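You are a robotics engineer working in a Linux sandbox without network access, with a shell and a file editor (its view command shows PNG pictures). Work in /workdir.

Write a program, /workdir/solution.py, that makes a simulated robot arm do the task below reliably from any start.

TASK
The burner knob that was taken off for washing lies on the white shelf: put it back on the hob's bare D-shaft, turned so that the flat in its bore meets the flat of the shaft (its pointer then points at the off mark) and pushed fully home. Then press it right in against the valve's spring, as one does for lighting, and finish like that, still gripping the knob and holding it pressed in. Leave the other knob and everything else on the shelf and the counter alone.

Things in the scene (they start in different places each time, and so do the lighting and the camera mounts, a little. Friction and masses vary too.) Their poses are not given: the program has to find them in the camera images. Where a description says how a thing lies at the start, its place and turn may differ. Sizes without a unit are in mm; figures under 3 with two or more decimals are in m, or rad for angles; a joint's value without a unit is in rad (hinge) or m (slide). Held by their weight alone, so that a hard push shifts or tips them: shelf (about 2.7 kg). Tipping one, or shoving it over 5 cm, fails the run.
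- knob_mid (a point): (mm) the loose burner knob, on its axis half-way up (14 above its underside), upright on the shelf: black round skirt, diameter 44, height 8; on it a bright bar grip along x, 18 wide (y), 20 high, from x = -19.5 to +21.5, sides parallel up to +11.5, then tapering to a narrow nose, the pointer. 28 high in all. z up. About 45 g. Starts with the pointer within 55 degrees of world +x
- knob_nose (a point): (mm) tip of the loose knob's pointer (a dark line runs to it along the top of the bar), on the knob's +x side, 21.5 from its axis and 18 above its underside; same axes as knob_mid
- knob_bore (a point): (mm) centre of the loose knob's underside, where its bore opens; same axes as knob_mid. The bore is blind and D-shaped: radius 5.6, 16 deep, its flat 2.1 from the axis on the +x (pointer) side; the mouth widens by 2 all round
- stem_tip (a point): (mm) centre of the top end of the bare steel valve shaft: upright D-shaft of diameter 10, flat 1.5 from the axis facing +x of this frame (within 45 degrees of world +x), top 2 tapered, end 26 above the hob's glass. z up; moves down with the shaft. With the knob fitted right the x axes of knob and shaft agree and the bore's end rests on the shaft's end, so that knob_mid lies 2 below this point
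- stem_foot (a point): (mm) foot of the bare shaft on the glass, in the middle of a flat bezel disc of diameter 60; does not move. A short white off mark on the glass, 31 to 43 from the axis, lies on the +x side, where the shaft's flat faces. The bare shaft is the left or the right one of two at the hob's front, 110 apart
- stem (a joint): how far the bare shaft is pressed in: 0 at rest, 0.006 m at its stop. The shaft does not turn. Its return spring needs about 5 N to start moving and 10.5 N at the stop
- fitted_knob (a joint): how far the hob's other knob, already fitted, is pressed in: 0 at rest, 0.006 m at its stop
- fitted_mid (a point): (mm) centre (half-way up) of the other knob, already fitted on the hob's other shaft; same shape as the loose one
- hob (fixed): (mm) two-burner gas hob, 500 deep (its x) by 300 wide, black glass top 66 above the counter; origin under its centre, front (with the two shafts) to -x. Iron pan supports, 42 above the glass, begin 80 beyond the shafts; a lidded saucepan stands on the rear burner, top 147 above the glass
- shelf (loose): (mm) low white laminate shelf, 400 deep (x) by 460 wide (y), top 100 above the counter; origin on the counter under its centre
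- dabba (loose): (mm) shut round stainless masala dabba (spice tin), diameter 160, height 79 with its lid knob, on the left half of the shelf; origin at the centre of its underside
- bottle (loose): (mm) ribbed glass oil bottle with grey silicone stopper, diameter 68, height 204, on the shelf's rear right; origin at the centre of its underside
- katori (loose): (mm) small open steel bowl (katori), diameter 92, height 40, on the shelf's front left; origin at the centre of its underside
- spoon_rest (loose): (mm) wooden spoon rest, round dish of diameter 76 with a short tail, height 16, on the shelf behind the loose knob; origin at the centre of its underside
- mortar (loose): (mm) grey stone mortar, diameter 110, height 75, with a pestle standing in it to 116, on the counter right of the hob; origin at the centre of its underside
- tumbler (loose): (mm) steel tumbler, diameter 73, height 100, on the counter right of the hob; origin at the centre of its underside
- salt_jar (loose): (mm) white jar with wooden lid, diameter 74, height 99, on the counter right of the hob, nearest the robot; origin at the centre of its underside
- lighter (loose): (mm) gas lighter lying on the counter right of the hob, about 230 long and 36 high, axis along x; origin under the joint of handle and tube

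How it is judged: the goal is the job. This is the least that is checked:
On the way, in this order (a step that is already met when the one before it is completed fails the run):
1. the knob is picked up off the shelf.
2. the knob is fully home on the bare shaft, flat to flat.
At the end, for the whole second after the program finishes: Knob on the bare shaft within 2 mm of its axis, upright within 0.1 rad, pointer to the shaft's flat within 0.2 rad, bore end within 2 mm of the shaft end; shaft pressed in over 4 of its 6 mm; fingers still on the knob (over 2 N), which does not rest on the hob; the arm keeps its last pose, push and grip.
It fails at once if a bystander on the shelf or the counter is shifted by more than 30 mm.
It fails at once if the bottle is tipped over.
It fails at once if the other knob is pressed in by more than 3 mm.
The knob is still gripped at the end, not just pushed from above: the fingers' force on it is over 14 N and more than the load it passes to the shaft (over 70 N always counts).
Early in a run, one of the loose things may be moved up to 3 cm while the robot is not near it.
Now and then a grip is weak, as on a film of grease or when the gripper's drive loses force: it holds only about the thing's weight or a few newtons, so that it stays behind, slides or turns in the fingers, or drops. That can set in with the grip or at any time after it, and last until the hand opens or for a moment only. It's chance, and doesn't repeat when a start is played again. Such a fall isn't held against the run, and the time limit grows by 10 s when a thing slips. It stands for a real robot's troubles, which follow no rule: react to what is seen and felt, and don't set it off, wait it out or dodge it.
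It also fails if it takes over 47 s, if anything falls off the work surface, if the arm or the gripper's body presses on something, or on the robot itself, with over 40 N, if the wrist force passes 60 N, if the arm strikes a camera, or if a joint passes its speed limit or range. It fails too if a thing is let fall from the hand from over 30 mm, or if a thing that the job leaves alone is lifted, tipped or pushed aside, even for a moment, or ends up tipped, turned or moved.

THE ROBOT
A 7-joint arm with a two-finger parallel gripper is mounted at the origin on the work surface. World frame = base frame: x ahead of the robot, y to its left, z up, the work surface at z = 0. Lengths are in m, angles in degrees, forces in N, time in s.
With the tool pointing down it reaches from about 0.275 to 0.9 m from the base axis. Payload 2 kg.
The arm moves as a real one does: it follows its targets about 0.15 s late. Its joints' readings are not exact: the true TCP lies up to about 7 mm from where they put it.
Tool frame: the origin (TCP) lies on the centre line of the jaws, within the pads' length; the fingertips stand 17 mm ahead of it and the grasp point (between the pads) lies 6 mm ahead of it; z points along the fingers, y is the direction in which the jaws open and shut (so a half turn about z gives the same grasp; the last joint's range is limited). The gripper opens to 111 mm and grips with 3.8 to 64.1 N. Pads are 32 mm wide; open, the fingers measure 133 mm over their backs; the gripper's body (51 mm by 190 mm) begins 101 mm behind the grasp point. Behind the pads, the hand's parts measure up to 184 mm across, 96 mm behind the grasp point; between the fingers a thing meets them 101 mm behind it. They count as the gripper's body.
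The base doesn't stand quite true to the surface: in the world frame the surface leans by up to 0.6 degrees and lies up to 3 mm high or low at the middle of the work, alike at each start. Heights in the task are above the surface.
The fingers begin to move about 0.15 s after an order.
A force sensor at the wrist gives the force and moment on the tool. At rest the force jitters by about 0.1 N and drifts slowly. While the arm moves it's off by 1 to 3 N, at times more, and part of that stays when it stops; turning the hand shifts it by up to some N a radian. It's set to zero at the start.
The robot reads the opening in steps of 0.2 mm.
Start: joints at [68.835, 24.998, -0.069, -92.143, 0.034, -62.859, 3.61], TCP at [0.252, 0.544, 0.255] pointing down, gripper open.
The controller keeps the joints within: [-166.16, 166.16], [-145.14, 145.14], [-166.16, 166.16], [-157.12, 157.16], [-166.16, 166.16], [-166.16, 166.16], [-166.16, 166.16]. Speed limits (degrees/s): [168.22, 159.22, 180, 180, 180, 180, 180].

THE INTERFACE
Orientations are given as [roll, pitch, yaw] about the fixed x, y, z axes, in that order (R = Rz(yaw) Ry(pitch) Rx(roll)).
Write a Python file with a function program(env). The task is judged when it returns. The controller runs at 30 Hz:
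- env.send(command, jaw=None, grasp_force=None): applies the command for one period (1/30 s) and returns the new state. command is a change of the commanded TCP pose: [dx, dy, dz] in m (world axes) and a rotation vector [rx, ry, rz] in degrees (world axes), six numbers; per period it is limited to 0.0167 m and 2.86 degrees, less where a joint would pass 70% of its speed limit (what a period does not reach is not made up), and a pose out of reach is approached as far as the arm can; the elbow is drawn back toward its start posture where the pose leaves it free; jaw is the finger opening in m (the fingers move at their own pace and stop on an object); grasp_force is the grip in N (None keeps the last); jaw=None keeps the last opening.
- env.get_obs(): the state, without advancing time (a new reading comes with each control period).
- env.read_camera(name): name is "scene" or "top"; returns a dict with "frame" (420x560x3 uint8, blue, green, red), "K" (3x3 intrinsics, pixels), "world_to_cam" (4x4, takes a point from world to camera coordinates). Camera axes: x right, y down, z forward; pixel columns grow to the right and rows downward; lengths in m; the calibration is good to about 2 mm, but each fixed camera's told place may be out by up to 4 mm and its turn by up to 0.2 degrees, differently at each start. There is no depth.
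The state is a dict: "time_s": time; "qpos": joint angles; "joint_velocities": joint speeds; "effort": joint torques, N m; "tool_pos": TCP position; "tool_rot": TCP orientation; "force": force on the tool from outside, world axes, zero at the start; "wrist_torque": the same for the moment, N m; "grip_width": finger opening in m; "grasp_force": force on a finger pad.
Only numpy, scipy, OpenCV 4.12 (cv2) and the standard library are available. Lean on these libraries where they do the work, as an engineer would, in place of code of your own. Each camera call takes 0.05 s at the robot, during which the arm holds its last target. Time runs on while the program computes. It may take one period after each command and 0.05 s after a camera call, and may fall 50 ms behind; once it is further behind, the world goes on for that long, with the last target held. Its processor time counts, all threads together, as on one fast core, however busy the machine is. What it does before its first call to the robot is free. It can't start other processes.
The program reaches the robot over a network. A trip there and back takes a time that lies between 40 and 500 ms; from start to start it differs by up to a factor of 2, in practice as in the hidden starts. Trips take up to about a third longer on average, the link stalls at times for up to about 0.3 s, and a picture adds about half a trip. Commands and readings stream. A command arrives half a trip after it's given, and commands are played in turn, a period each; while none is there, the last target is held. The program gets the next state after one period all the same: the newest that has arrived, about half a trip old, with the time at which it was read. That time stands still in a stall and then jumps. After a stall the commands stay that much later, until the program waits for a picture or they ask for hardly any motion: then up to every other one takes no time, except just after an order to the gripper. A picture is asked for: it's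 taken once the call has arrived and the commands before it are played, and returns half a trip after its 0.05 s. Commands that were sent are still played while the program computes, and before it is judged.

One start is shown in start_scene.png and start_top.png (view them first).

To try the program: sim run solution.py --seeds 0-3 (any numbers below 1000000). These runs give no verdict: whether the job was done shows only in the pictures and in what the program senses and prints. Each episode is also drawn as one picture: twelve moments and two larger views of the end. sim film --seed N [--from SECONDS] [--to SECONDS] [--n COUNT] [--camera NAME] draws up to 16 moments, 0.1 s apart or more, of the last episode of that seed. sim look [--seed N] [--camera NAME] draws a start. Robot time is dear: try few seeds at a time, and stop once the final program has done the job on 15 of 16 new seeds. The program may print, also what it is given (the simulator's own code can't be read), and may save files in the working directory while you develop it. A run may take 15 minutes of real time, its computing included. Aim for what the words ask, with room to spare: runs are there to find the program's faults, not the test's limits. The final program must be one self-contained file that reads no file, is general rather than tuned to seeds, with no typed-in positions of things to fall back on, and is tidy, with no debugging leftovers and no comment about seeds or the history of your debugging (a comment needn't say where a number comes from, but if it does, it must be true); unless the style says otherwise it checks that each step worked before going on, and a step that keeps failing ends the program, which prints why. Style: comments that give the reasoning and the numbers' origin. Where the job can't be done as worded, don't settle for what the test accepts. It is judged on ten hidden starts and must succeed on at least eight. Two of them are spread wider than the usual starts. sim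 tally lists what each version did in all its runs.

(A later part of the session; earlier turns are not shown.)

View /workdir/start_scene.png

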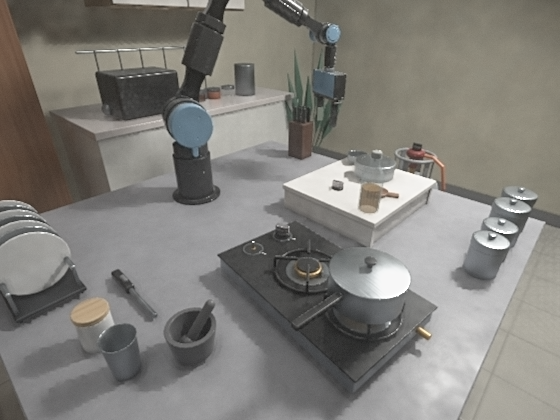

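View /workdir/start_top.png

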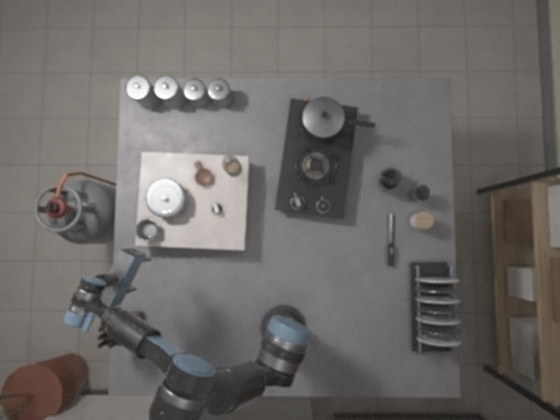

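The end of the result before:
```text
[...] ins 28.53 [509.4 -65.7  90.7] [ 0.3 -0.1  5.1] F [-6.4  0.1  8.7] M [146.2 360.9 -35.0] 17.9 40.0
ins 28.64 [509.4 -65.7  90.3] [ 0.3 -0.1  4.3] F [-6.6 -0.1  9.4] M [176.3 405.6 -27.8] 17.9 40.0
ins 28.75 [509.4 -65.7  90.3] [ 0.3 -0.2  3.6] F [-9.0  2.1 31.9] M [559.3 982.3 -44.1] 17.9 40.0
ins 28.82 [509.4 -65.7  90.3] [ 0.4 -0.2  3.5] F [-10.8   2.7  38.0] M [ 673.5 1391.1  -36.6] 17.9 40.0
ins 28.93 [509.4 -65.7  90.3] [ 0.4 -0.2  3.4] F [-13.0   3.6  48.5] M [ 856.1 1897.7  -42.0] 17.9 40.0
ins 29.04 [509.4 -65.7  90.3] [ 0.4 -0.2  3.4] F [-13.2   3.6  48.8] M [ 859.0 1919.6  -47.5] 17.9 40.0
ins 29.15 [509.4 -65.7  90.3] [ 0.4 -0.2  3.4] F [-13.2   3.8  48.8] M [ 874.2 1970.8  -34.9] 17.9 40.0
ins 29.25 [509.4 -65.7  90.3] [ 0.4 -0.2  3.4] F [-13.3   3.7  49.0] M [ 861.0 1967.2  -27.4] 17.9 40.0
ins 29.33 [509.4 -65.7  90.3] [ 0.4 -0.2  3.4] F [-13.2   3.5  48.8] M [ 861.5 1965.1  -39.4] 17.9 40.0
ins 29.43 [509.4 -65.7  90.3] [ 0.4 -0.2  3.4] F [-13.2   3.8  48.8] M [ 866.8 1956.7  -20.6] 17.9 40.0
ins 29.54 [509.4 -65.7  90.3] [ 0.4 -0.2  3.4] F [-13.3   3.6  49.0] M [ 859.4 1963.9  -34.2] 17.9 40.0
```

View /workdir/pics/film_29_1.png

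```bash
cd /workdir; python3 -c "
import pickle,cv2,numpy as np
p=pickle.load(open('log.pkl','rb'))[1]
cv2.imwrite('c.png',np.hstack([cv2.resize(p[0]['frame'][120:280,200:380],None,fx=5,fy=5,interpolation=2),cv2.resize(p[1]['frame'][110:270,180:360],None,fx=5,fy=5,interpolation=2)]))"
```

View /workdir/c.png

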